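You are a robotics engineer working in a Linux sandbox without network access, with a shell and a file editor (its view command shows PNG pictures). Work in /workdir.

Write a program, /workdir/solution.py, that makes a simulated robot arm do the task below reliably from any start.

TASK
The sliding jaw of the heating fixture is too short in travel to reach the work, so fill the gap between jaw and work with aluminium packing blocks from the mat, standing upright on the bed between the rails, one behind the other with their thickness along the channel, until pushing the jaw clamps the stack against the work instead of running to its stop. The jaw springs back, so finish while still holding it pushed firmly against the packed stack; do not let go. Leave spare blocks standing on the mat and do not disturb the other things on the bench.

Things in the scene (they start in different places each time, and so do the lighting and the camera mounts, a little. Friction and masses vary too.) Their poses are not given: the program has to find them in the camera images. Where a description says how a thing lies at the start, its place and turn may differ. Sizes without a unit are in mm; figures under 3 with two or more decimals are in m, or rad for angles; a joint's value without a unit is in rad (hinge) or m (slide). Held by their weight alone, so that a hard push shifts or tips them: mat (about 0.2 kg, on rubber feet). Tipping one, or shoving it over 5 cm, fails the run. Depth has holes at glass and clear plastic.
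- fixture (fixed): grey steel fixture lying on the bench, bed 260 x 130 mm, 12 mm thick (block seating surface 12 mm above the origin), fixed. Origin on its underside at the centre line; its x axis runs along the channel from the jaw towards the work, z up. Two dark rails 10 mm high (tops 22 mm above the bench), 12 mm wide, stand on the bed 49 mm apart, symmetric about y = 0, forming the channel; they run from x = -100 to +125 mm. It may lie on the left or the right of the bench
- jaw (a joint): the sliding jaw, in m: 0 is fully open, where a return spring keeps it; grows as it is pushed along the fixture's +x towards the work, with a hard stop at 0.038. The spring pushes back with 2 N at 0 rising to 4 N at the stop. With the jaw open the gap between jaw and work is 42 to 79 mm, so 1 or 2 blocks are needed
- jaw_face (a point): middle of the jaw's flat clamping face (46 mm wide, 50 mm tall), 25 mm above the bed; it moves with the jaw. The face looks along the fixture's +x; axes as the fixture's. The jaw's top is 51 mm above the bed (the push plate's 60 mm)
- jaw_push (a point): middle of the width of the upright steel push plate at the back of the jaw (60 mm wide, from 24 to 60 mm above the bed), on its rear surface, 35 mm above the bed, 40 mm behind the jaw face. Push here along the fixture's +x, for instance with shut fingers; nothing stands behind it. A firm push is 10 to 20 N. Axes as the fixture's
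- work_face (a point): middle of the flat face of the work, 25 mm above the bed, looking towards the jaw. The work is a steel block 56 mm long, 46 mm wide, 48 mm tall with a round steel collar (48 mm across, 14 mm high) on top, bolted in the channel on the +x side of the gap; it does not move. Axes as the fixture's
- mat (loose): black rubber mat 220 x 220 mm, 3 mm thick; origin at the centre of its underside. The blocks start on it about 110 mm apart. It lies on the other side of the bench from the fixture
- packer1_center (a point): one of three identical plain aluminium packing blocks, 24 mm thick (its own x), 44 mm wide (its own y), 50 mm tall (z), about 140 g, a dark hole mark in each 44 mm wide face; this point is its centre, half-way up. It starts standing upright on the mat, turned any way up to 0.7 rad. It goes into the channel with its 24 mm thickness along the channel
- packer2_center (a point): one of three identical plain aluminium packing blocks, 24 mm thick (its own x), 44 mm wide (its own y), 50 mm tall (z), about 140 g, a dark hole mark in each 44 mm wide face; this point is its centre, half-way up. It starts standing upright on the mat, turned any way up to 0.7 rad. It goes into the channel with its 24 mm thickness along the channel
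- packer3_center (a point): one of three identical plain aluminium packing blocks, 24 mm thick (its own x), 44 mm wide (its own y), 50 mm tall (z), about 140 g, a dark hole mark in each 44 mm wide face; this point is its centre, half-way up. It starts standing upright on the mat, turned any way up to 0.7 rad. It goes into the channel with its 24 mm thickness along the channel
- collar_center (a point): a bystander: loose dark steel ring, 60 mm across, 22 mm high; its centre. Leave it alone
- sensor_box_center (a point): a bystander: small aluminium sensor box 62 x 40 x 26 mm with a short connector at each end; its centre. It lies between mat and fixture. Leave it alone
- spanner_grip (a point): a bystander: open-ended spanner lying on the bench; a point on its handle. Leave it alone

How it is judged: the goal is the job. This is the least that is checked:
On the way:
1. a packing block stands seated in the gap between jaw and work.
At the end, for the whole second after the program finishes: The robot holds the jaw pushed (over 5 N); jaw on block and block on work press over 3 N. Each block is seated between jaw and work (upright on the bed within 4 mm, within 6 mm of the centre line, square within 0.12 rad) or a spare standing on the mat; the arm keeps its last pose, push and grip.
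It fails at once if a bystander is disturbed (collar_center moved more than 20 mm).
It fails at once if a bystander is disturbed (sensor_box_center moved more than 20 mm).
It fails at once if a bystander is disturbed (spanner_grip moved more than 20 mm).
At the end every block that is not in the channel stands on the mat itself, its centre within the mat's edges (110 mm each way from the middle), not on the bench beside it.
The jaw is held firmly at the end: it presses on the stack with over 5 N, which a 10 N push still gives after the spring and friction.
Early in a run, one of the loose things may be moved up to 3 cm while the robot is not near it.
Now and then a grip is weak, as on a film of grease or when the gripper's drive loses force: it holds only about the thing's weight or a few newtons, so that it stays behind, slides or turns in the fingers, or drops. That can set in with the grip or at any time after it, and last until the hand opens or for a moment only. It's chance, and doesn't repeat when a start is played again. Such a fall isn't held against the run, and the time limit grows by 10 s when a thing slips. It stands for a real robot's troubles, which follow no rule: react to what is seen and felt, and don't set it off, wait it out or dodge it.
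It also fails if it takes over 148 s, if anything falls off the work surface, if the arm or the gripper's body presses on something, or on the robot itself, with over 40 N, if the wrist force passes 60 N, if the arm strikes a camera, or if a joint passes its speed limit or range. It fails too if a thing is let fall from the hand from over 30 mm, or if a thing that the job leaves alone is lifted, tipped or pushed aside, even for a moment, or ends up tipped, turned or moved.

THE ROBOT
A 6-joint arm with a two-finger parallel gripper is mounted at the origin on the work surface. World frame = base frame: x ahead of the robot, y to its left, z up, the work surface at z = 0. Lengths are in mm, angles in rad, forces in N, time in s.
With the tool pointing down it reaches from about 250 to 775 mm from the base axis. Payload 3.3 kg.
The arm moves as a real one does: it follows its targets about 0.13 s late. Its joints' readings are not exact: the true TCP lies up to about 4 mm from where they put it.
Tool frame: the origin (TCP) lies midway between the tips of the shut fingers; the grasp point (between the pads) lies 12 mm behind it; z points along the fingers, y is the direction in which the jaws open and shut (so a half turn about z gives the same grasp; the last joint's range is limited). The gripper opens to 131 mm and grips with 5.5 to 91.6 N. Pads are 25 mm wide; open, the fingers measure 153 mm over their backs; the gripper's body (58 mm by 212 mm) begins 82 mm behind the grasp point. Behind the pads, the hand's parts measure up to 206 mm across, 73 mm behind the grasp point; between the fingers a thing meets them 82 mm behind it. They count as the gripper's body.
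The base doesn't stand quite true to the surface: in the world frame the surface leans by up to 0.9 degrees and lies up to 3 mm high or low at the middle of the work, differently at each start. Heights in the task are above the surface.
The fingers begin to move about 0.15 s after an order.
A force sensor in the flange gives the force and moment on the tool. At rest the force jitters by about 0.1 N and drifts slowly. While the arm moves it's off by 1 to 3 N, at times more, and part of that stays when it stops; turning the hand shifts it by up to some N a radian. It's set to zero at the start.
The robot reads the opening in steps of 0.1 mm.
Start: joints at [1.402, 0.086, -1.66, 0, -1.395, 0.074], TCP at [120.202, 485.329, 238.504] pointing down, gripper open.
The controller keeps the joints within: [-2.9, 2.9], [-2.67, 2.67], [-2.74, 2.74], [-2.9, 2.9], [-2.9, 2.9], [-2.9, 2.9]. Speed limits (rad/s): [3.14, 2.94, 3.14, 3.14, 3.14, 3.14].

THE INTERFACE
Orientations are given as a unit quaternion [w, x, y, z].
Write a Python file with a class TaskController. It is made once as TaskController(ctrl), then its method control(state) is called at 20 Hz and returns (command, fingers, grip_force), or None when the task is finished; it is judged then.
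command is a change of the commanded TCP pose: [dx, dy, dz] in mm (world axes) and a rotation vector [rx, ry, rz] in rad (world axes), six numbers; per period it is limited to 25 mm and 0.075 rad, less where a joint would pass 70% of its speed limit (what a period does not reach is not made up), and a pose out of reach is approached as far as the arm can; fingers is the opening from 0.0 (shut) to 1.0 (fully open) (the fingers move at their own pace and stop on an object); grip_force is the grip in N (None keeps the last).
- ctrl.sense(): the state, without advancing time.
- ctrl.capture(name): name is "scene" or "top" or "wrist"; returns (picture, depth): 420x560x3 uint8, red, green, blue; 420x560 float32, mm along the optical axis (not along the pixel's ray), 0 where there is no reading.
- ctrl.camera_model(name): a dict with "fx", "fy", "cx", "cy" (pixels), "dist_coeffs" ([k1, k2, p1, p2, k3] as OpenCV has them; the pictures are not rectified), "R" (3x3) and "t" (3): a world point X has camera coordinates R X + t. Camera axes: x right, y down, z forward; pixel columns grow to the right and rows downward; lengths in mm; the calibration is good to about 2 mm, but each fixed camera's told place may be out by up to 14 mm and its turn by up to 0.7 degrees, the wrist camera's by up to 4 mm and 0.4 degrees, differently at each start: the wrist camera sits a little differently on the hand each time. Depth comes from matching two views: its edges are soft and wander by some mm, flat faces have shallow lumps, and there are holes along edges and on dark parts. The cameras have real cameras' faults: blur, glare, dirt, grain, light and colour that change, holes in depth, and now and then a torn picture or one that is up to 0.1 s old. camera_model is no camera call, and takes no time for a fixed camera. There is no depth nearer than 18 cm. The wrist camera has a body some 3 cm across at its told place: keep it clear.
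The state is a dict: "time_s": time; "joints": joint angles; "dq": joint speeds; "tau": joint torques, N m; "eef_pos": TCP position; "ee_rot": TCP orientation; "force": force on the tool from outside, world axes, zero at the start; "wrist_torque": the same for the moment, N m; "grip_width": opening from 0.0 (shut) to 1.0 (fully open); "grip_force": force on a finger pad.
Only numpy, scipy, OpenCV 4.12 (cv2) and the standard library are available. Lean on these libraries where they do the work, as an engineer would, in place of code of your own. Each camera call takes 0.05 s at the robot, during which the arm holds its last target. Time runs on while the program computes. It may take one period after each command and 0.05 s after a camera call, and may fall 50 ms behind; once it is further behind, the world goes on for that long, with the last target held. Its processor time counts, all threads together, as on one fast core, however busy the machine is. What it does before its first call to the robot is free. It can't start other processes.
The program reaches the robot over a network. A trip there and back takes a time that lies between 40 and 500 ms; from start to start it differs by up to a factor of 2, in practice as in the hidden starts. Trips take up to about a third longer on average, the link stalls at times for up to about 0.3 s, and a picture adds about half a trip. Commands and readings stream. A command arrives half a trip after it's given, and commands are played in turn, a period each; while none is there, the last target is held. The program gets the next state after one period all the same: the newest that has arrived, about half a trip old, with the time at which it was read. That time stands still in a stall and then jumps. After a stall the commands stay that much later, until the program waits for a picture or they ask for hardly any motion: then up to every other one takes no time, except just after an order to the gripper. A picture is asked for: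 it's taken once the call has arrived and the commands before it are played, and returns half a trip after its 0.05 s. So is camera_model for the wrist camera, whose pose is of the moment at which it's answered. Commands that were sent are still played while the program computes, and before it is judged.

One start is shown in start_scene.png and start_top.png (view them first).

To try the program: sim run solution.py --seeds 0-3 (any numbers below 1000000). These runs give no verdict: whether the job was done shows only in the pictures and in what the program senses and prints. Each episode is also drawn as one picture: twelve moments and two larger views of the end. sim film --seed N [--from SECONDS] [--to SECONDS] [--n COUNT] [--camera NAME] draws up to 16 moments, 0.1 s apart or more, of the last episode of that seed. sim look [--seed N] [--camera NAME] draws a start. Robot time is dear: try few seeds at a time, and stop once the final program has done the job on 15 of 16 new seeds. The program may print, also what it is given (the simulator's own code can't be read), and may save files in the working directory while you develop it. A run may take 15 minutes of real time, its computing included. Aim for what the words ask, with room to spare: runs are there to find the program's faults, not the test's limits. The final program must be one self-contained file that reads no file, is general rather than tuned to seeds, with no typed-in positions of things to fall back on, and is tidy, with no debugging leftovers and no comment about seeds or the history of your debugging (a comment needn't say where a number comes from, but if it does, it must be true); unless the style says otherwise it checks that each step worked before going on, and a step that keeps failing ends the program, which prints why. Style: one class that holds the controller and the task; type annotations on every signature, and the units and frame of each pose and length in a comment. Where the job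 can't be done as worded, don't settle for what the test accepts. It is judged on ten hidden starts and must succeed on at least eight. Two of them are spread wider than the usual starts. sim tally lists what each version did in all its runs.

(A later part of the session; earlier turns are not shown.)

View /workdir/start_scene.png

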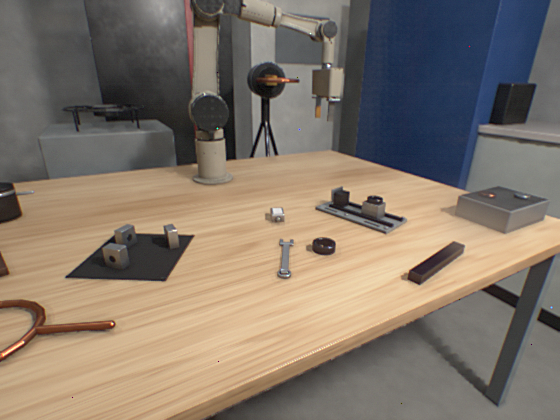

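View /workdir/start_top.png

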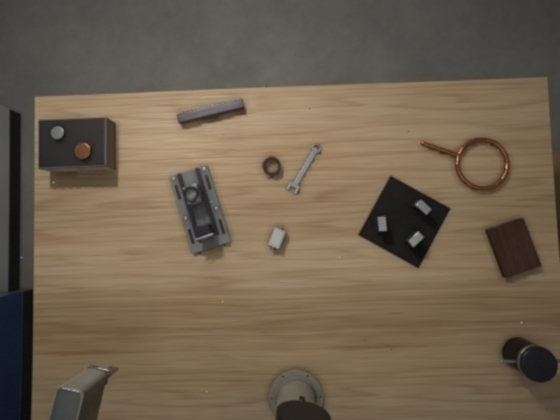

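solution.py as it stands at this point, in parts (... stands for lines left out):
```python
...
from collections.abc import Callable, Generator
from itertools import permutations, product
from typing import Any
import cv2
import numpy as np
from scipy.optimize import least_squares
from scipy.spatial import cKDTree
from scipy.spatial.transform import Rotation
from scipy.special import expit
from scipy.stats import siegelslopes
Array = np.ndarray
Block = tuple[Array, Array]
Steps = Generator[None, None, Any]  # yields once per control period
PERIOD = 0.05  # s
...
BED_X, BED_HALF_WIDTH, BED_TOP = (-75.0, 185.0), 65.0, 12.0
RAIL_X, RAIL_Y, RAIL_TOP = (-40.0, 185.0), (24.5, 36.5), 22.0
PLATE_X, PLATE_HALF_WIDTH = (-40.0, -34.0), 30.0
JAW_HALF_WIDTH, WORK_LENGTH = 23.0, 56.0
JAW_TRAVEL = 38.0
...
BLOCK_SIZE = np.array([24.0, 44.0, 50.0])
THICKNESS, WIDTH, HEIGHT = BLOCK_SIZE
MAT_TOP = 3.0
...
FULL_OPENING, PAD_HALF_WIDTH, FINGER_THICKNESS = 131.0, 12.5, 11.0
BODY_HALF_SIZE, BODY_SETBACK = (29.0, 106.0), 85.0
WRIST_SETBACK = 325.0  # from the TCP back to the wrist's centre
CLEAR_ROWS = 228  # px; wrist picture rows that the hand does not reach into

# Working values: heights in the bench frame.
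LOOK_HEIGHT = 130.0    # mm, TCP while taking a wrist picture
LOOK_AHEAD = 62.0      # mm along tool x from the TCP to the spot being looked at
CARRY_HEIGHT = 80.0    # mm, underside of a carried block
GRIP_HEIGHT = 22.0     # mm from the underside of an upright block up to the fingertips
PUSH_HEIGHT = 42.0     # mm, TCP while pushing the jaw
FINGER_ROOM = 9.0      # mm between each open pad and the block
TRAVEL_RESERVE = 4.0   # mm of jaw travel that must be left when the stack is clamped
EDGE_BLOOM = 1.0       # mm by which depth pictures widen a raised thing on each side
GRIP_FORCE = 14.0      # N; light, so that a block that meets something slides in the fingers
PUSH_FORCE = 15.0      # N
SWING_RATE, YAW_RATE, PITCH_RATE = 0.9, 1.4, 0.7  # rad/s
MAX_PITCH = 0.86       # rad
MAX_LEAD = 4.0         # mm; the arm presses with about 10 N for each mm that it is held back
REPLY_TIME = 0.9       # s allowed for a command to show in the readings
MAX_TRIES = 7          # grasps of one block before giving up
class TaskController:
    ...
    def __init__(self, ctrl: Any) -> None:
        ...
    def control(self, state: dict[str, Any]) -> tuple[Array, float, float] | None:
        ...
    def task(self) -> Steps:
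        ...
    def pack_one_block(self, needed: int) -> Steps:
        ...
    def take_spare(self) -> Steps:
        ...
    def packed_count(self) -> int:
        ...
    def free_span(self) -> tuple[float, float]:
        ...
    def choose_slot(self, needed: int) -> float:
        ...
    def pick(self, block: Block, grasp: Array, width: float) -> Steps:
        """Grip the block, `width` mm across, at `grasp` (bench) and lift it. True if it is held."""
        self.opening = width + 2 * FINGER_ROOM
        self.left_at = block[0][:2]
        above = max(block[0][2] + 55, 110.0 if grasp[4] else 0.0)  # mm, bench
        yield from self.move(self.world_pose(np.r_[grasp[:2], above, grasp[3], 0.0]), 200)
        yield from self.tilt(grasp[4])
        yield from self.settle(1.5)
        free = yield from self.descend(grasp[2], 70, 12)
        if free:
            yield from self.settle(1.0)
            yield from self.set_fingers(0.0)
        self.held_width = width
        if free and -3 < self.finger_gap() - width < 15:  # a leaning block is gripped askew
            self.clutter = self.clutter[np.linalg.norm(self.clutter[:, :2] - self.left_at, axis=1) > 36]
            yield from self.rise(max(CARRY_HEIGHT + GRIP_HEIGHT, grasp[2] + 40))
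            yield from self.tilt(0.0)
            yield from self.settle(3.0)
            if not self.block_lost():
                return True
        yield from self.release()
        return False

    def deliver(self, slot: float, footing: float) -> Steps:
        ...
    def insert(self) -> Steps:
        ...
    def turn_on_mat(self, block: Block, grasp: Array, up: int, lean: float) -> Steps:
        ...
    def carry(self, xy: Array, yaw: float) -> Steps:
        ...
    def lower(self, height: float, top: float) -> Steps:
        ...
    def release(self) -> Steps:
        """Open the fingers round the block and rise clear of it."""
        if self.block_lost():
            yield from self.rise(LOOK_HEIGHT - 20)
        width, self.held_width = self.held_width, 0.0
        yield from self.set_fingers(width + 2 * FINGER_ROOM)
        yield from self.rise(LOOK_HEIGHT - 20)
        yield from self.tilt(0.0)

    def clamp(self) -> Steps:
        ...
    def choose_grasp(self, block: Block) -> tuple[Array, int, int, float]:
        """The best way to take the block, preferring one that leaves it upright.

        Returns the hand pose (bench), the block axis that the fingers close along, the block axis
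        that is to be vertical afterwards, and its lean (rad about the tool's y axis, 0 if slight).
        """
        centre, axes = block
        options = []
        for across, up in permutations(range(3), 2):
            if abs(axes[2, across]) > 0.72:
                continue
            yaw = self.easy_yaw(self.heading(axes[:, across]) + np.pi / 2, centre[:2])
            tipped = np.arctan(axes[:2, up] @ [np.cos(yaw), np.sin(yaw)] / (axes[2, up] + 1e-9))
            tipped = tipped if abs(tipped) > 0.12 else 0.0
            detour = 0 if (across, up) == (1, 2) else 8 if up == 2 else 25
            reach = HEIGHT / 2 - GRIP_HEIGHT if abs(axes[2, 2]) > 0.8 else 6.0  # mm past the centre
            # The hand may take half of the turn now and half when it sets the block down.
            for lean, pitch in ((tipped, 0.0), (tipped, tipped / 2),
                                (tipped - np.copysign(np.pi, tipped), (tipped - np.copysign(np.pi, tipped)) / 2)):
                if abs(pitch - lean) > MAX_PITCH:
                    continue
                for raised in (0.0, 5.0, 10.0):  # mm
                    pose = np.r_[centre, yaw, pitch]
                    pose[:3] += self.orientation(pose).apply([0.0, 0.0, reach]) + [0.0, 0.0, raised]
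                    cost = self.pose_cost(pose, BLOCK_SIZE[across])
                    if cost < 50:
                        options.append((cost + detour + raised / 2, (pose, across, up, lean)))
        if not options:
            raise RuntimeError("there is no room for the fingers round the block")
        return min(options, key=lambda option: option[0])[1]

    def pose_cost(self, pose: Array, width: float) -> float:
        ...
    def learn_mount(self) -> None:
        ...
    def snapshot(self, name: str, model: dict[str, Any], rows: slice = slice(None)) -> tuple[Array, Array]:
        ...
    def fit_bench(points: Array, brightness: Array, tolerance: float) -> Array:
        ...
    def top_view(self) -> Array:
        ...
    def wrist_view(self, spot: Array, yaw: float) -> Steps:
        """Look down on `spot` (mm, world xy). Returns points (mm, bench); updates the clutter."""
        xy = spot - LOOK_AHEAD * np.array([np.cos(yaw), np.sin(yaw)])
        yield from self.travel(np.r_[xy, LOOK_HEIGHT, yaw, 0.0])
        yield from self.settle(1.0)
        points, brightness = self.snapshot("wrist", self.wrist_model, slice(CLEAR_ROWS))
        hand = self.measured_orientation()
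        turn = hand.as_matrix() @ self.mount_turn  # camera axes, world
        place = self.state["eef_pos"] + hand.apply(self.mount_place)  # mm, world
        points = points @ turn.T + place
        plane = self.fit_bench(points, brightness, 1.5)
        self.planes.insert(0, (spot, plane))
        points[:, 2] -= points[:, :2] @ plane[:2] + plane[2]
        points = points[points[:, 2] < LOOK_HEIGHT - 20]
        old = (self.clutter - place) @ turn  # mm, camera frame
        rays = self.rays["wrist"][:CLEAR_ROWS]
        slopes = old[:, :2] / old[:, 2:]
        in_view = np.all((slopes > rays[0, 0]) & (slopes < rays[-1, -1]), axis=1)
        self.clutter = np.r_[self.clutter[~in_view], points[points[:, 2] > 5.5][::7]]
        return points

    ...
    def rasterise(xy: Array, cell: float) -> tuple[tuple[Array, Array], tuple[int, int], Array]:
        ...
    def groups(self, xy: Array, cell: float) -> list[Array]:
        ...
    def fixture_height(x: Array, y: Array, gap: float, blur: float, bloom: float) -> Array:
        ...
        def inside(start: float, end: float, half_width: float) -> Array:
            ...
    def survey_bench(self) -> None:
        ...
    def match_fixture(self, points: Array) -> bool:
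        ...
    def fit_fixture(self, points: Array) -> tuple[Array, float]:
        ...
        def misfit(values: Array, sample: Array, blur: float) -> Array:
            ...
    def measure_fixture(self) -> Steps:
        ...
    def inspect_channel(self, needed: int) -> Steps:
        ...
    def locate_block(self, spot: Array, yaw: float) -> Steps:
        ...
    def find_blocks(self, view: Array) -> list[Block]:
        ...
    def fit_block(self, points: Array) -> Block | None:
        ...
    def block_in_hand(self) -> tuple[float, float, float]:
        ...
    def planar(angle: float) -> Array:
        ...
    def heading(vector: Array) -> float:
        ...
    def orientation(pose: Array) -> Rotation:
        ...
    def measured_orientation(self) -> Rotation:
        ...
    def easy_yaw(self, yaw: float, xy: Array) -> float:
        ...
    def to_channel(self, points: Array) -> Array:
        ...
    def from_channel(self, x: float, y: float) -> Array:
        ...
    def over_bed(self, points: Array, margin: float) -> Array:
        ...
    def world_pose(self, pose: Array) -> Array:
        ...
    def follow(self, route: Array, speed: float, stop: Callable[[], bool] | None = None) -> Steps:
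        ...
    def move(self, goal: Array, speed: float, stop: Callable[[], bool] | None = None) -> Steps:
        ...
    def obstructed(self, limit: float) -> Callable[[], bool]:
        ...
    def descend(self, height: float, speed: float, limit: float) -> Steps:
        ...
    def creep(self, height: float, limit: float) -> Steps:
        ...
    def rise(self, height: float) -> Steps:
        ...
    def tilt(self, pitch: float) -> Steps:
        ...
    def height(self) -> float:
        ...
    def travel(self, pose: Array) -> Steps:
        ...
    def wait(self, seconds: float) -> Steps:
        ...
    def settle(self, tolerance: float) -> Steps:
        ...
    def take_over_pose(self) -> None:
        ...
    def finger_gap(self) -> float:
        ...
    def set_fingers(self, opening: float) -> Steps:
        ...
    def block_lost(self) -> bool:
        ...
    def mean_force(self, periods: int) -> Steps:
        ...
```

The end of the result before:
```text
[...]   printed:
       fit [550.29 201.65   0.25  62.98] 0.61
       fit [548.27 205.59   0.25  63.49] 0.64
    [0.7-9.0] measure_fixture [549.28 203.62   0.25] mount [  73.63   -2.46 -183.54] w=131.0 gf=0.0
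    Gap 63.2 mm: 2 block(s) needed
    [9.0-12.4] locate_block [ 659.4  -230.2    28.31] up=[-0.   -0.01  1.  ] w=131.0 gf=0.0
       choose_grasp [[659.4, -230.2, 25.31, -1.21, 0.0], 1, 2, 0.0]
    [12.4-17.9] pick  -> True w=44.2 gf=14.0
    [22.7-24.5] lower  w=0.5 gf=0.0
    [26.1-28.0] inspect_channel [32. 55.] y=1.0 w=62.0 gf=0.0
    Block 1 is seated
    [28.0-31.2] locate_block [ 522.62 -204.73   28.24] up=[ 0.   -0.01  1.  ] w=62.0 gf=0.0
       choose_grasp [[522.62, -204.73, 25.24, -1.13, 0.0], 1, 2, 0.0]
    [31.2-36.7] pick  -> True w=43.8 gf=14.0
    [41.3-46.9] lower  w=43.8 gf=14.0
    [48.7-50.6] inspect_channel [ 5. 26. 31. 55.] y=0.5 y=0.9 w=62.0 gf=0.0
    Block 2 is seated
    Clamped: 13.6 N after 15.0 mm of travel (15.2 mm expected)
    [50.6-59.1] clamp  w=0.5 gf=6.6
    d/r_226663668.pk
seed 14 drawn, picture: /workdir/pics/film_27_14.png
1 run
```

```bash
cd /workdir; python3 - <<'E'
s=open('solution.py').read()
def rep(a,b,n=1):
    global s
    assert s.count(a)==n,(a,s.count(a)); s=s.replace(a,b)
rep("""        if self.block_lost():
            yield from self.rise(LOOK_HEIGHT - 20)
""","""        if self.block_lost() and self.state["grip_force"] < 2:
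            yield from self.rise(CLEAR_HEIGHT)
""")
rep("self.rise(LOOK_HEIGHT - 20)","self.rise(CLEAR_HEIGHT)")
rep("points[:, 2] < LOOK_HEIGHT - 20","points[:, 2] < CLEAR_HEIGHT")
rep("110.0 if grasp[4]","CLEAR_HEIGHT if grasp[4]")
rep("LOOK_AHEAD =","CLEAR_HEIGHT = 110.0   # mm, TCP at which the hand may turn and tilt freely\nLOOK_AHEAD =")
rep("""            for lean, pitch in ((tipped, 0.0), (tipped, tipped / 2),
                                (tipped - np.copysign(np.pi, tipped), (tipped - np.copysign(np.pi, tipped)) / 2)):
""","""            other_way = tipped - np.copysign(np.pi, tipped)
            for lean, pitch in ((tipped, 0.0), (tipped, tipped / 2), (other_way, other_way / 2)):
""")
rep("for self.target in","for XXX in",0)
open('solution.py','w').write(s)
E
cat solution.py; awk 'length>110' solution.py
```

```text
"""Pack the gap of the heating fixture with blocks from the mat, then hold the jaw pushed.

Lengths are in mm, angles in rad, forces in N and times in s throughout. Frames:
  world    the robot's base frame.
  bench    world x and y, with the height above the locally measured work surface as z.
  channel  origin on the bench under the middle of the open jaw's face, x towards the work, z up.
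  tool     origin at the TCP, z along the fingers, y the direction in which they open.
A hand pose is [x, y, z, yaw, pitch]: the TCP, the heading of the tool's x axis about the
vertical, and the turn about the tool's y axis away from pointing straight down.
A block is (centre, axes): its centre in the bench frame, and a 3x3 matrix whose columns are
the directions of its thickness, width and height.
"""
from collections.abc import Callable, Generator
from itertools import permutations, product
from typing import Any

import cv2
import numpy as np
from scipy.optimize import least_squares
from scipy.spatial import cKDTree
from scipy.spatial.transform import Rotation
from scipy.special import expit
from scipy.stats import siegelslopes

Array = np.ndarray
Block = tuple[Array, Array]
Steps = Generator[None, None, Any]  # yields once per control period

PERIOD = 0.05  # s

# Fixture: mm, channel frame.
BED_X, BED_HALF_WIDTH, BED_TOP = (-75.0, 185.0), 65.0, 12.0
RAIL_X, RAIL_Y, RAIL_TOP = (-40.0, 185.0), (24.5, 36.5), 22.0
PLATE_X, PLATE_HALF_WIDTH = (-40.0, -34.0), 30.0
JAW_HALF_WIDTH, WORK_LENGTH = 23.0, 56.0
JAW_TRAVEL = 38.0

# Blocks: mm along their own axes; heights in the bench frame.
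BLOCK_SIZE = np.array([24.0, 44.0, 50.0])
THICKNESS, WIDTH, HEIGHT = BLOCK_SIZE
MAT_TOP = 3.0

# Hand: mm, tool frame.
FULL_OPENING, PAD_HALF_WIDTH, FINGER_THICKNESS = 131.0, 12.5, 11.0
BODY_HALF_SIZE, BODY_SETBACK = (29.0, 106.0), 85.0
WRIST_SETBACK = 325.0  # from the TCP back to the wrist's centre
CLEAR_ROWS = 228  # px; wrist picture rows that the hand does not reach into

# Working values: heights in the bench frame.
LOOK_HEIGHT = 130.0    # mm, TCP while taking a wrist picture
CLEAR_HEIGHT = 110.0   # mm, TCP at which the hand may turn and tilt freely
LOOK_AHEAD = 62.0      # mm along tool x from the TCP to the spot being looked at
CARRY_HEIGHT = 80.0    # mm, underside of a carried block
GRIP_HEIGHT = 22.0     # mm from the underside of an upright block up to the fingertips
PUSH_HEIGHT = 42.0     # mm, TCP while pushing the jaw
FINGER_ROOM = 9.0      # mm between each open pad and the block
TRAVEL_RESERVE = 4.0   # mm of jaw travel that must be left when the stack is clamped
EDGE_BLOOM = 1.0       # mm by which depth pictures widen a raised thing on each side
GRIP_FORCE = 14.0      # N; light, so that a block that meets something slides in the fingers
PUSH_FORCE = 15.0      # N
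SWING_RATE, YAW_RATE, PITCH_RATE = 0.9, 1.4, 0.7  # rad/s
MAX_PITCH = 0.86       # rad
MAX_LEAD = 4.0         # mm; the arm presses with about 10 N for each mm that it is held back
REPLY_TIME = 0.9       # s allowed for a command to show in the readings
MAX_TRIES = 7          # grasps of one block before giving up


class TaskController:
    """Runs the task as a generator that advances by one control period at each call."""

    def __init__(self, ctrl: Any) -> None:
        self.ctrl = ctrl
        self.rng = np.random.default_rng(0)
        self.rays: dict[str, Array] = {}     # per camera: x/z and y/z of each pixel's ray
        self.state: dict[str, Any] = {}
        self.target = np.zeros(5)            # hand pose wanted now, world
        self.sent = np.zeros(5)              # hand pose commanded so far, world
        self.opening = FULL_OPENING          # mm
        self.held_width = 0.0                # mm across the gripped block, 0 for an empty hand
        self.home: Array | None = None       # mm, world xy of a vacated place on the mat
        self.left_at = np.zeros(2)           # mm, world xy where a block was last in the hand
        self.wrist_model: dict[str, Any] = {}
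        self.mount_turn = np.eye(3)          # wrist camera axes, tool frame
        self.mount_place = np.zeros(3)       # mm, wrist camera, tool frame
        self.planes: list[tuple[Array, Array]] = []  # (spot xy, z = a x + b y + c), mm, world
        self.clutter = np.zeros((0, 3))      # mm, bench: points on whatever stands on the bench
        self.fixture = np.zeros(3)           # channel frame in the world: x, y (mm), yaw (rad)
        self.gap = 0.0                       # mm, channel x of the work's face
        self.stack: list[tuple[float, float]] = []   # mm, channel x spans of seated blocks
        self.spares: list[Block] = []        # blocks standing on the mat
        self.steps = self.task()

    def control(self, state: dict[str, Any]) -> tuple[Array, float, float] | None:
        self.state = state
        try:
            next(self.steps)
        except StopIteration:
            return None
        except RuntimeError as reason:
            print(f"Giving up at {self.state['time_s']:.1f} s: {reason}")
            return None
        turn = self.orientation(self.target) * self.orientation(self.sent).inv()
        command = np.r_[self.target[:3] - self.sent[:3], turn.as_rotvec()]  # mm and rad, world
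        self.sent = self.target.copy()
        return command, self.opening / FULL_OPENING, GRIP_FORCE

    # ------------------------------------------------------------------ the task

    def task(self) -> Steps:
        self.take_over_pose()
        self.learn_mount()
        self.survey_bench()
        yield from self.measure_fixture()
        needed = int(np.ceil((self.gap - JAW_TRAVEL + TRAVEL_RESERVE) / THICKNESS))
        print(f"Gap {self.gap:.1f} mm: {needed} block(s) needed")
        while self.packed_count() < needed:
            yield from self.pack_one_block(needed)
        yield from self.clamp()

    def pack_one_block(self, needed: int) -> Steps:
        """Add a block from the mat to the stack, going after it wherever it may slip to."""
        goal = self.packed_count() + 1
        block = yield from self.take_spare()
        if self.home is None:
            self.home = block[0][:2]
        for _ in range(MAX_TRIES):
            grasp, across, up, lean = self.choose_grasp(block)
            if not (yield from self.pick(block, grasp, BLOCK_SIZE[across])):
                print("The block stayed behind")
            elif (across, up, lean) == (1, 2, 0.0):
                yield from self.deliver(self.choose_slot(needed), block[0][2] - HEIGHT / 2)
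            else:
                print("Taking the block to the mat to turn it")
                yield from self.turn_on_mat(block, grasp, up, lean)
            if np.linalg.norm(self.left_at - self.from_channel(self.gap / 2, 0.0)) < 60:
                yield from self.inspect_channel(needed)
                if self.packed_count() >= goal:
                    print(f"Block {goal} is seated")
                    return
                print("The block is not seated in the channel")
            block = yield from self.locate_block(self.left_at, self.target[3])
            if block is None:
                raise RuntimeError("the block was not found where it left the hand")
        raise RuntimeError("a block could not be seated in the channel")

    def take_spare(self) -> Steps:
        """Take off the list of spares a block that has room round it and is easy to reach.

        Returns it as seen from close by.
        """
        for remaining in (2, 1, 0):
            if not self.spares:
                break
            places = np.array([centre[:2] for centre, _ in self.spares])  # mm, world
            room = cKDTree(places).query(places, k=2)[0][:, 1]  # mm to the nearest other spare
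            cost = (np.linalg.norm(places - self.fixture[:2], axis=1)
                    + 20 * np.maximum(85 - room, 0)
                    + 5 * np.maximum(np.linalg.norm(places, axis=1) - 660, 0))
            centre, axes = self.spares.pop(int(np.argmin(cost)))
            block = yield from self.locate_block(centre[:2], self.heading(axes[:, 0]))
            if block is None:
                continue
            crowded = any(np.linalg.norm(other - block[0]) < 70 for other, _ in self.spares)
            if not (crowded and remaining and len(self.spares) > 1):
                return block
            self.spares.append(block)
        raise RuntimeError("no block to take was found on the mat")

    def packed_count(self) -> int:
        return sum(round((end - start) / THICKNESS) for start, end in self.stack)

    def free_span(self) -> tuple[float, float]:
        """The longest empty stretch of the gap: mm, channel x."""
        edges = np.r_[0.0, np.ravel(self.stack), self.gap].reshape(-1, 2)
        start, end = edges[np.argmax(edges[:, 1] - edges[:, 0])]
        return start, end

    def choose_slot(self, needed: int) -> float:
        """Where the next block's centre goes (mm, channel x), sharing out the slack."""
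        start, end = self.free_span()
        missing = needed - self.packed_count()
        slack = (end - start - missing * THICKNESS) / (missing + 1)
        return end - slack - THICKNESS / 2

    def pick(self, block: Block, grasp: Array, width: float) -> Steps:
        """Grip the block, `width` mm across, at `grasp` (bench) and lift it. True if it is held."""
        self.opening = width + 2 * FINGER_ROOM
        self.left_at = block[0][:2]
        above = max(block[0][2] + 55, CLEAR_HEIGHT if grasp[4] else 0.0)  # mm, bench
        yield from self.move(self.world_pose(np.r_[grasp[:2], above, grasp[3], 0.0]), 200)
        yield from self.tilt(grasp[4])
        yield from self.settle(1.5)
        free = yield from self.descend(grasp[2], 70, 12)
        if free:
            yield from self.settle(1.0)
            yield from self.set_fingers(0.0)
        self.held_width = width
        if free and -3 < self.finger_gap() - width < 15:  # a leaning block is gripped askew
            self.clutter = self.clutter[np.linalg.norm(self.clutter[:, :2] - self.left_at, axis=1) > 36]
            yield from self.rise(max(CARRY_HEIGHT + GRIP_HEIGHT, grasp[2] + 40))
            yield from self.tilt(0.0)
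            yield from self.settle(3.0)
            if not self.block_lost():
                return True
        yield from self.release()
        return False

    def deliver(self, slot: float, footing: float) -> Steps:
        """Carry the block just lifted from `footing` (mm, bench z) to `slot` (mm, channel x) and
        set it on the bed. If it is not held well it is put down again, where it was or on the mat."""
        if abs(self.finger_gap() - WIDTH) < 2:
            _, hang, _ = self.block_in_hand()
            if hang > GRIP_HEIGHT + 14 or self.state["grip_force"] < 0.6 * GRIP_FORCE:
                print("The grip is weak; putting the block down to grip it again")
                yield from self.lower(footing + hang, footing + HEIGHT)
                yield from self.release()
                return
            xy = self.from_channel(slot, 0.0)
            if not (yield from self.carry(xy, self.easy_yaw(self.fixture[2], xy))):
                return
            if (yield from self.insert()):
                return
        print("The block does not sit square in the hand; taking it back to the mat")
        if (yield from self.carry(self.home, self.easy_yaw(self.target[3], self.home))):
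            _, hang, _ = self.block_in_hand()
            yield from self.lower(MAT_TOP + hang, MAT_TOP + HEIGHT)
            yield from self.release()

    def insert(self) -> Steps:
        """Lower the block held above the gap onto the bed and let go of it.

        Returns False, still holding it above the gap, if it has shifted or does not go in.
        """
        offset, hang, lean = self.block_in_hand()
        if not self.block_lost():
            if abs(offset) > 3 or abs(lean) > 0.08:
                return False
            self.target[:2] -= self.planar(self.target[3]) @ [offset, 0.0]
            yield from self.lower(BED_TOP + hang, BED_TOP + HEIGHT)
        if self.height() > RAIL_TOP + hang + 5 and not self.block_lost():
            yield from self.rise(CARRY_HEIGHT + GRIP_HEIGHT)
            yield from self.settle(3.0)
            return False
        yield from self.release()
        return True

    def turn_on_mat(self, block: Block, grasp: Array, up: int, lean: float) -> Steps:
        """Set the held block on the mat with its axis `up` vertical.

        It was gripped at `grasp` (bench), that axis leaning by `lean` rad about the tool's y axis.
        One that is left lying is laid across the arm's reach, where the hand can tilt to it.
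        """
        to_tool = self.orientation(grasp).inv()
        centre, height_axis = to_tool.apply([block[0] - grasp[:3], block[1][:, 2]])  # mm, tool
        outward = np.r_[self.home / np.linalg.norm(self.home), 0.0]  # world
        options = []
        for yaw in self.heading(self.home) + np.linspace(-1.8, 1.8, 13):
            pose = np.r_[self.home, MAT_TOP + BLOCK_SIZE[up] / 2, yaw, grasp[4] - lean]  # bench
            pose[:3] -= self.orientation(pose).apply(centre)
            lengthwise = abs(self.orientation(pose).apply(height_axis) @ outward)
            options.append((self.pose_cost(pose, self.held_width) + 30 * lengthwise
                            + abs(yaw - self.target[3]), pose))
        pose = min(options, key=lambda option: option[0])[1]
        if (yield from self.carry(pose[:2], pose[3])):
            yield from self.tilt(pose[4])
            yield from self.settle(1.5)
            corner = PAD_HALF_WIDTH * abs(np.sin(pose[4]))  # mm from the pads' lowest corner up to the TCP
            yield from self.lower(pose[2], MAT_TOP + BLOCK_SIZE[up] + corner)
            yield from self.release()

    def carry(self, xy: Array, yaw: float) -> Steps:
        """Take the held block to above `xy` (mm, world), passing over as little as possible.

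        Returns False, with the hand open, if the block fell on the way.
        """
        goal = self.world_pose(np.r_[xy, CARRY_HEIGHT + GRIP_HEIGHT, yaw, 0.0])
        share = np.linspace(0, 1, 40)[:, None]
        line = self.target + share * (goal - self.target)
        across = np.array([[0, -1], [1, 0]]) @ (goal - self.target)[:2]
        across /= max(np.linalg.norm(across), 1.0)
        things = cKDTree(self.clutter[:, :2])
        routes = []
        for first in np.linspace(-240, 240, 13):  # mm, sideways bends of a cubic Bezier curve
            for second in np.linspace(-240, 240, 13):
                route = line.copy()
                route[:, :2] += 3 * share * (1 - share) * (first + share * (second - first)) * across
                nearness = np.clip(1.5 - things.query(route[1:, :2])[0] / 40, 0, 1)
                radius = np.linalg.norm(route[1:, :2], axis=1)
                weight = 1 + 5 * nearness + 50 * ((radius < 290) | (radius > 730))
                routes.append((weight @ np.linalg.norm(np.diff(route[:, :2], axis=0), axis=1), route))
< truncated lines 291-615 >
...           bins = np.arange(EDGE_BLOOM, self.gap - EDGE_BLOOM, 1.0)  # mm, channel x
            counts = np.histogram(x[strip], bins)[0]
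            share = np.histogram(x[strip & seated], bins)[0] / np.maximum(counts, 1)
            if np.count_nonzero(counts >= 8) < len(counts) / 2:
                continue
            filled = np.interp(bins[:-1], bins[:-1][counts >= 8], share[counts >= 8]) > 0.8
            spans = bins[np.flatnonzero(np.diff(np.r_[0, filled, 0]))].reshape(-1, 2)
            spans = [(start, end) for start, end in spans if end - start > 6]
            self.stack = [(start, end) for start, end in spans
                          if min(abs(end - start - THICKNESS), abs(end - start - 2 * THICKNESS - 3)) < 7]
            if len(self.stack) == len(spans):
                break
        start, end = self.free_span()
        if self.packed_count() < needed and end - start < THICKNESS + 3:
            self.stack = []  # the block leaves no room for the next one and has to be set again

    def locate_block(self, spot: Array, yaw: float) -> Steps:
        """Look at `spot` (mm, world xy) and return the nearest block that is neither in the
        stack nor a spare, or None."""
        for attempt in range(5):
            view = yield from self.wrist_view(spot, self.easy_yaw(yaw + attempt // 2 * np.pi / 3, spot))
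            blocks = self.find_blocks(view)
            for k, (centre, _) in enumerate(self.spares):
                for n, block in enumerate(blocks):
                    offset = np.linalg.norm(block[0][:2] - centre[:2])
                    if offset < min(50, np.linalg.norm(block[0][:2] - spot)) and abs(block[1][2, 2]) > 0.95:
                        self.spares[k] = blocks.pop(n)
                        break
            if not blocks:
                continue
            block = min(blocks, key=lambda b: np.linalg.norm(b[0][:2] - spot))
            if np.linalg.norm(block[0][:2] - spot) < 30:
                return block
            spot = block[0][:2]
        return None

    def find_blocks(self, view: Array) -> list[Block]:
        """The blocks, in any attitude, in a wrist view (mm, bench), apart from the seated ones."""
        points = view[view[:, 2] > 16]
        x, y, z = self.to_channel(points).T
        fixture = self.fixture_height(x, y, self.gap, 0.1, 3.0)
        loose = (z > fixture + 6) & (fixture < 39)
        for start, end in self.stack:
            loose &= (x < start - 2) | (x > end + 2) | (np.abs(y) > RAIL_Y[0] + 3)
        points = points[loose]
        blocks = [self.fit_block(points[group])
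                  for group in self.groups(points[:, :2], 1.0) if len(group) > 400]
        return [block for block in blocks if block is not None]

    def fit_block(self, points: Array) -> Block | None:
        """The block whose upper face is the main plane among `points` (mm, bench), if one fits."""
        a, b, c = points[self.rng.integers(len(points), size=(3, 120))]
        normals = np.cross(b - a, c - a)
        normals /= np.linalg.norm(normals, axis=1, keepdims=True) + 1e-9
        support = np.abs(points[::3] @ normals.T - np.sum(a * normals, axis=1)) < 1.0
        best = np.argmax(support.sum(axis=0) * (np.abs(normals[:, 2]) > 0.65))
        middle, normal = a[best], normals[best]
        for _ in range(2):
            face = points[np.abs((points - middle) @ normal) < 1.8]
            middle = face.mean(axis=0)
            basis = np.linalg.eigh(np.cov(face.T))[1]  # columns: normal, then two in the face
            normal = basis[:, 0] * np.sign(basis[2, 0])
        flat = (face - middle) @ basis[:, 1:]  # mm, in the face
        patches = self.groups(flat, 1.0)
        if not patches:
            return None
        centre, sides, angle = cv2.minAreaRect(flat[patches[0]].astype(np.float32))
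        directions = basis[:, 1:] @ self.planar(np.radians(angle))
        order = np.argsort(sides)
        sides = np.array(sides)[order] - 2 * EDGE_BLOOM
        top = middle + basis[:, 1:] @ centre
        fits = []
        for up in range(3):
            in_face = [axis for axis in range(3) if axis != up]
            error = np.abs(sides - BLOCK_SIZE[in_face]).max()
            footing = np.abs(top[2] - BLOCK_SIZE[up] - [0, MAT_TOP, BED_TOP, RAIL_TOP]).min()
            axes = np.zeros((3, 3))
            axes[:, in_face], axes[:, up] = directions[:, order], normal
            if error < 4.5:
                fits.append((error + 2 * footing * (normal[2] > 0.995),
                             (top - normal * BLOCK_SIZE[up] / 2, axes)))
        return min(fits, key=lambda fit: fit[0])[1] if fits else None

    def block_in_hand(self) -> tuple[float, float, float]:
        """How an upright block sits between the fingers, from the depth of its front face.

        Returns the tool x of its middle line (mm), the tool z of its underside (mm) and its lean
        (rad about tool y). If the face gives no depth, the intended grip is assumed.
        """
        points, _ = self.snapshot("wrist", self.wrist_model)
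        x, y, z = (points @ self.mount_turn.T + self.mount_place).T  # mm, tool
        face = (np.abs(y) < 15) & (np.abs(x - THICKNESS / 2) < 22) & (z > -12) & (z < 55)
        x, z = x[face], z[face]
        upper = np.flatnonzero(z < 14)[::3]
        if len(upper) < 40:
            return 0.0, GRIP_HEIGHT, 0.0
        slope, intercept = siegelslopes(x[upper], z[upper])
        counts, edges = np.histogram(z[np.abs(x - intercept - slope * z) < 1.5], np.arange(4.0, 56.0, 2.0))
        dense = np.flatnonzero(counts > 0.4 * counts.max())
        runs = np.split(dense, np.flatnonzero(np.diff(dense) > 2) + 1)
        hang = edges[runs[0][-1] + 1] + 2.5 if len(dense) else GRIP_HEIGHT  # depth ends short of the edge
        return intercept + slope * hang / 2 - THICKNESS / 2, hang, np.arctan(slope)

    # ------------------------------------------------------------------ geometry

    @staticmethod
    def planar(angle: float) -> Array:
        return np.array([[np.cos(angle), -np.sin(angle)], [np.sin(angle), np.cos(angle)]])

    @staticmethod
    def heading(vector: Array) -> float:
        return float(np.arctan2(vector[1], vector[0]))

    @staticmethod
    def orientation(pose: Array) -> Rotation:
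        """The tool's axes in the world for a hand pose."""
        return Rotation.from_euler("ZYX", [pose[3], pose[4], np.pi])

    def measured_orientation(self) -> Rotation:
        return Rotation.from_quat(self.state["ee_rot"], scalar_first=True)

    def easy_yaw(self, yaw: float, xy: Array) -> float:
        """`yaw` or its opposite, whichever keeps the last joint nearer its middle at `xy` (world)."""
        bearing = self.heading(xy)
        return bearing + (yaw - bearing + np.pi / 2) % np.pi - np.pi / 2

    def to_channel(self, points: Array) -> Array:
        """Points (mm) from the bench frame into the channel frame."""
        return np.c_[(points[:, :2] - self.fixture[:2]) @ self.planar(self.fixture[2]), points[:, 2]]

    def from_channel(self, x: float, y: float) -> Array:
        """World xy (mm) of a place in the channel frame."""
        return self.fixture[:2] + self.planar(self.fixture[2]) @ [x, y]

    def over_bed(self, points: Array, margin: float) -> Array:
        """Which points (mm, bench) lie over the fixture's bed or within `margin` mm of it."""
        x, y, _ = self.to_channel(points).T
        return (x > BED_X[0] - margin) & (x < BED_X[1] + margin) & (np.abs(y) < BED_HALF_WIDTH + margin)

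    def world_pose(self, pose: Array) -> Array:
        """A hand pose from the bench frame into the world, by the nearest view of the bench."""
        pose = pose.copy()
        if self.planes:
            _, plane = min(self.planes, key=lambda entry: np.linalg.norm(entry[0] - pose[:2]))
            pose[2] += plane[:2] @ pose[:2] + plane[2]
        return pose

    # ------------------------------------------------------------------ moving and feeling

    def follow(self, route: Array, speed: float, stop: Callable[[], bool] | None = None) -> Steps:
        """Run smoothly along hand poses (world) at up to `speed` mm/s.

        With a `stop` test it waits for the hand to arrive, and returns False if the test fires.
        """
        legs = np.diff(route, axis=0)
        swing = np.diff(np.arctan2(route[:, 1], route[:, 0]))  # rad about the base
        durations = np.max([np.linalg.norm(legs[:, :3], axis=1) / speed, np.abs(swing) / SWING_RATE,
                            np.abs(legs[:, 3]) / YAW_RATE, np.abs(legs[:, 3] - swing) / YAW_RATE,
                            np.abs(legs[:, 4]) / PITCH_RATE], axis=0)  # s at full speed
        times = np.r_[0.0, np.cumsum(durations + 1e-9)]
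        ramp = np.hanning(int(6 + speed / 30))
        pace = np.convolve(np.ones(int(times[-1] / PERIOD) + 1), ramp[1:-1])
        for moment in np.cumsum(pace) / pace.sum() * times[-1]:
            self.target = np.array([np.interp(moment, times, column) for column in route.T])
            yield
            if stop is not None and stop():
                return False
        until = self.state["time_s"] + REPLY_TIME + 0.3
        while stop is not None and self.state["time_s"] < until:
            if np.linalg.norm(self.state["eef_pos"] - self.target[:3]) < 1.0:
                break
            yield
            if stop():
                return False
        return True

    def move(self, goal: Array, speed: float, stop: Callable[[], bool] | None = None) -> Steps:
        """Go straight to the hand pose `goal` (world) at up to `speed` mm/s; see `follow`."""
        return (yield from self.follow(np.array([self.target, goal]), speed, stop))

    def obstructed(self, limit: float) -> Callable[[], bool]:
        """A test that fires once the upward force has grown by `limit` N or the block is lost."""
        rest = self.state["force"][2]
        return lambda: self.state["force"][2] - rest > limit or self.block_lost()

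    def descend(self, height: float, speed: float, limit: float) -> Steps:
        """Go straight down at `speed` mm/s until the TCP is at `height` (mm, bench).

        Returns False if it stopped early, obstructed with `limit` N.
        """
        goal = self.world_pose(np.r_[self.target[:2], height, self.target[3:]])
        if (yield from self.move(goal, speed, self.obstructed(limit))):
            return True
        # The commands run ahead of the readings, so go back up to where the hand was last seen.
        goal[2] = self.state["eef_pos"][2]
        yield from self.move(goal, 200)
        return False

    def creep(self, height: float, limit: float) -> Steps:
        """Like `descend`, but never commanding more than MAX_LEAD below the last reading."""
        goal = self.target[2] + height - self.height()  # mm, world z
        stop = self.obstructed(limit)
        until = self.state["time_s"] + 6.0
        while self.state["eef_pos"][2] > goal + 2.0:
            if stop() or self.state["time_s"] > until:
                self.target[2] = self.state["eef_pos"][2]
                return False
            self.target[2] = max(goal, self.state["eef_pos"][2] - MAX_LEAD, self.target[2] - 0.6)
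            yield
        return True

    def rise(self, height: float) -> Steps:
        """Go straight up until the TCP is at least at `height` (mm, bench)."""
        if height > self.height():
            yield from self.move(self.world_pose(np.r_[self.target[:2], height, self.target[3:]]), 100)

    def tilt(self, pitch: float) -> Steps:
        """Turn the hand about its TCP to `pitch` rad."""
        if pitch != self.target[4]:
            yield from self.move(np.r_[self.target[:4], pitch], 200)

    def height(self) -> float:
        """The target's TCP height: mm, bench."""
        return self.target[2] - self.world_pose(np.r_[self.target[:2], 0.0, 0.0, 0.0])[2]

    def travel(self, pose: Array) -> Steps:
        """Swing the empty hand round the base to `pose` (bench), which must be above the things."""
        goal = self.world_pose(pose)
        route = np.linspace(self.target, goal, 20)
        radius = np.linspace(np.linalg.norm(self.target[:2]), np.linalg.norm(goal[:2]), 20)
        bearing = np.linspace(self.heading(self.target), self.heading(goal), 20)
        route[:, 0], route[:, 1] = radius * np.cos(bearing), radius * np.sin(bearing)
        yield from self.follow(route, 350)

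    def wait(self, seconds: float) -> Steps:
        until = self.state["time_s"] + seconds
        while self.state["time_s"] < until:
            yield

    def settle(self, tolerance: float) -> Steps:
        """Wait until the TCP is at rest within `tolerance` mm of its target.

        Whatever the arm's controller has cut off the commands is commanded again.
        """
        for _ in range(4):
            until = self.state["time_s"] + 2.0
            while True:
                error = np.linalg.norm(self.state["eef_pos"] - self.target[:3])  # mm
                twist = (self.measured_orientation() * self.orientation(self.target).inv()).magnitude()
                if error < tolerance and twist < 0.01 and np.abs(self.state["dq"]).max() < 0.02 * tolerance:
                    return
                if self.state["time_s"] > until:
                    break
                yield
            if error < tolerance + 1 and twist < 0.02:
                return
            goal = self.target
            self.take_over_pose()
            self.target[3] = goal[3] + (self.target[3] - goal[3] + np.pi) % (2 * np.pi) - np.pi
            yield from self.move(goal, 50)
        raise RuntimeError("the arm does not reach its target")

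    def take_over_pose(self) -> None:
        """Count the measured pose as the one commanded so far."""
        yaw, pitch, _ = self.measured_orientation().as_euler("ZYX")
        self.target = np.r_[self.state["eef_pos"], yaw, pitch]
        self.sent = self.target.copy()

    def finger_gap(self) -> float:
        """The measured opening, mm."""
        return self.state["grip_width"] * FULL_OPENING

    def set_fingers(self, opening: float) -> Steps:
        """Order `opening` mm and wait until the fingers are there or at rest on something."""
        self.opening = opening
        until = self.state["time_s"] + 3.0
        while self.state["time_s"] < until and abs(self.finger_gap() - opening) > 1.0:
            before = self.finger_gap()
            yield from self.wait(0.12)
            if opening == 0.0 and self.state["grip_force"] > 1 and abs(self.finger_gap() - before) < 0.25:
                return

    def block_lost(self) -> bool:
        return self.finger_gap() < self.held_width - 4

    def mean_force(self, periods: int) -> Steps:
        """The force on the tool (N, world), averaged over some periods."""
        readings = []
        for _ in range(periods):
            yield
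            readings.append(self.state["force"])
        return np.mean(readings, axis=0)
```

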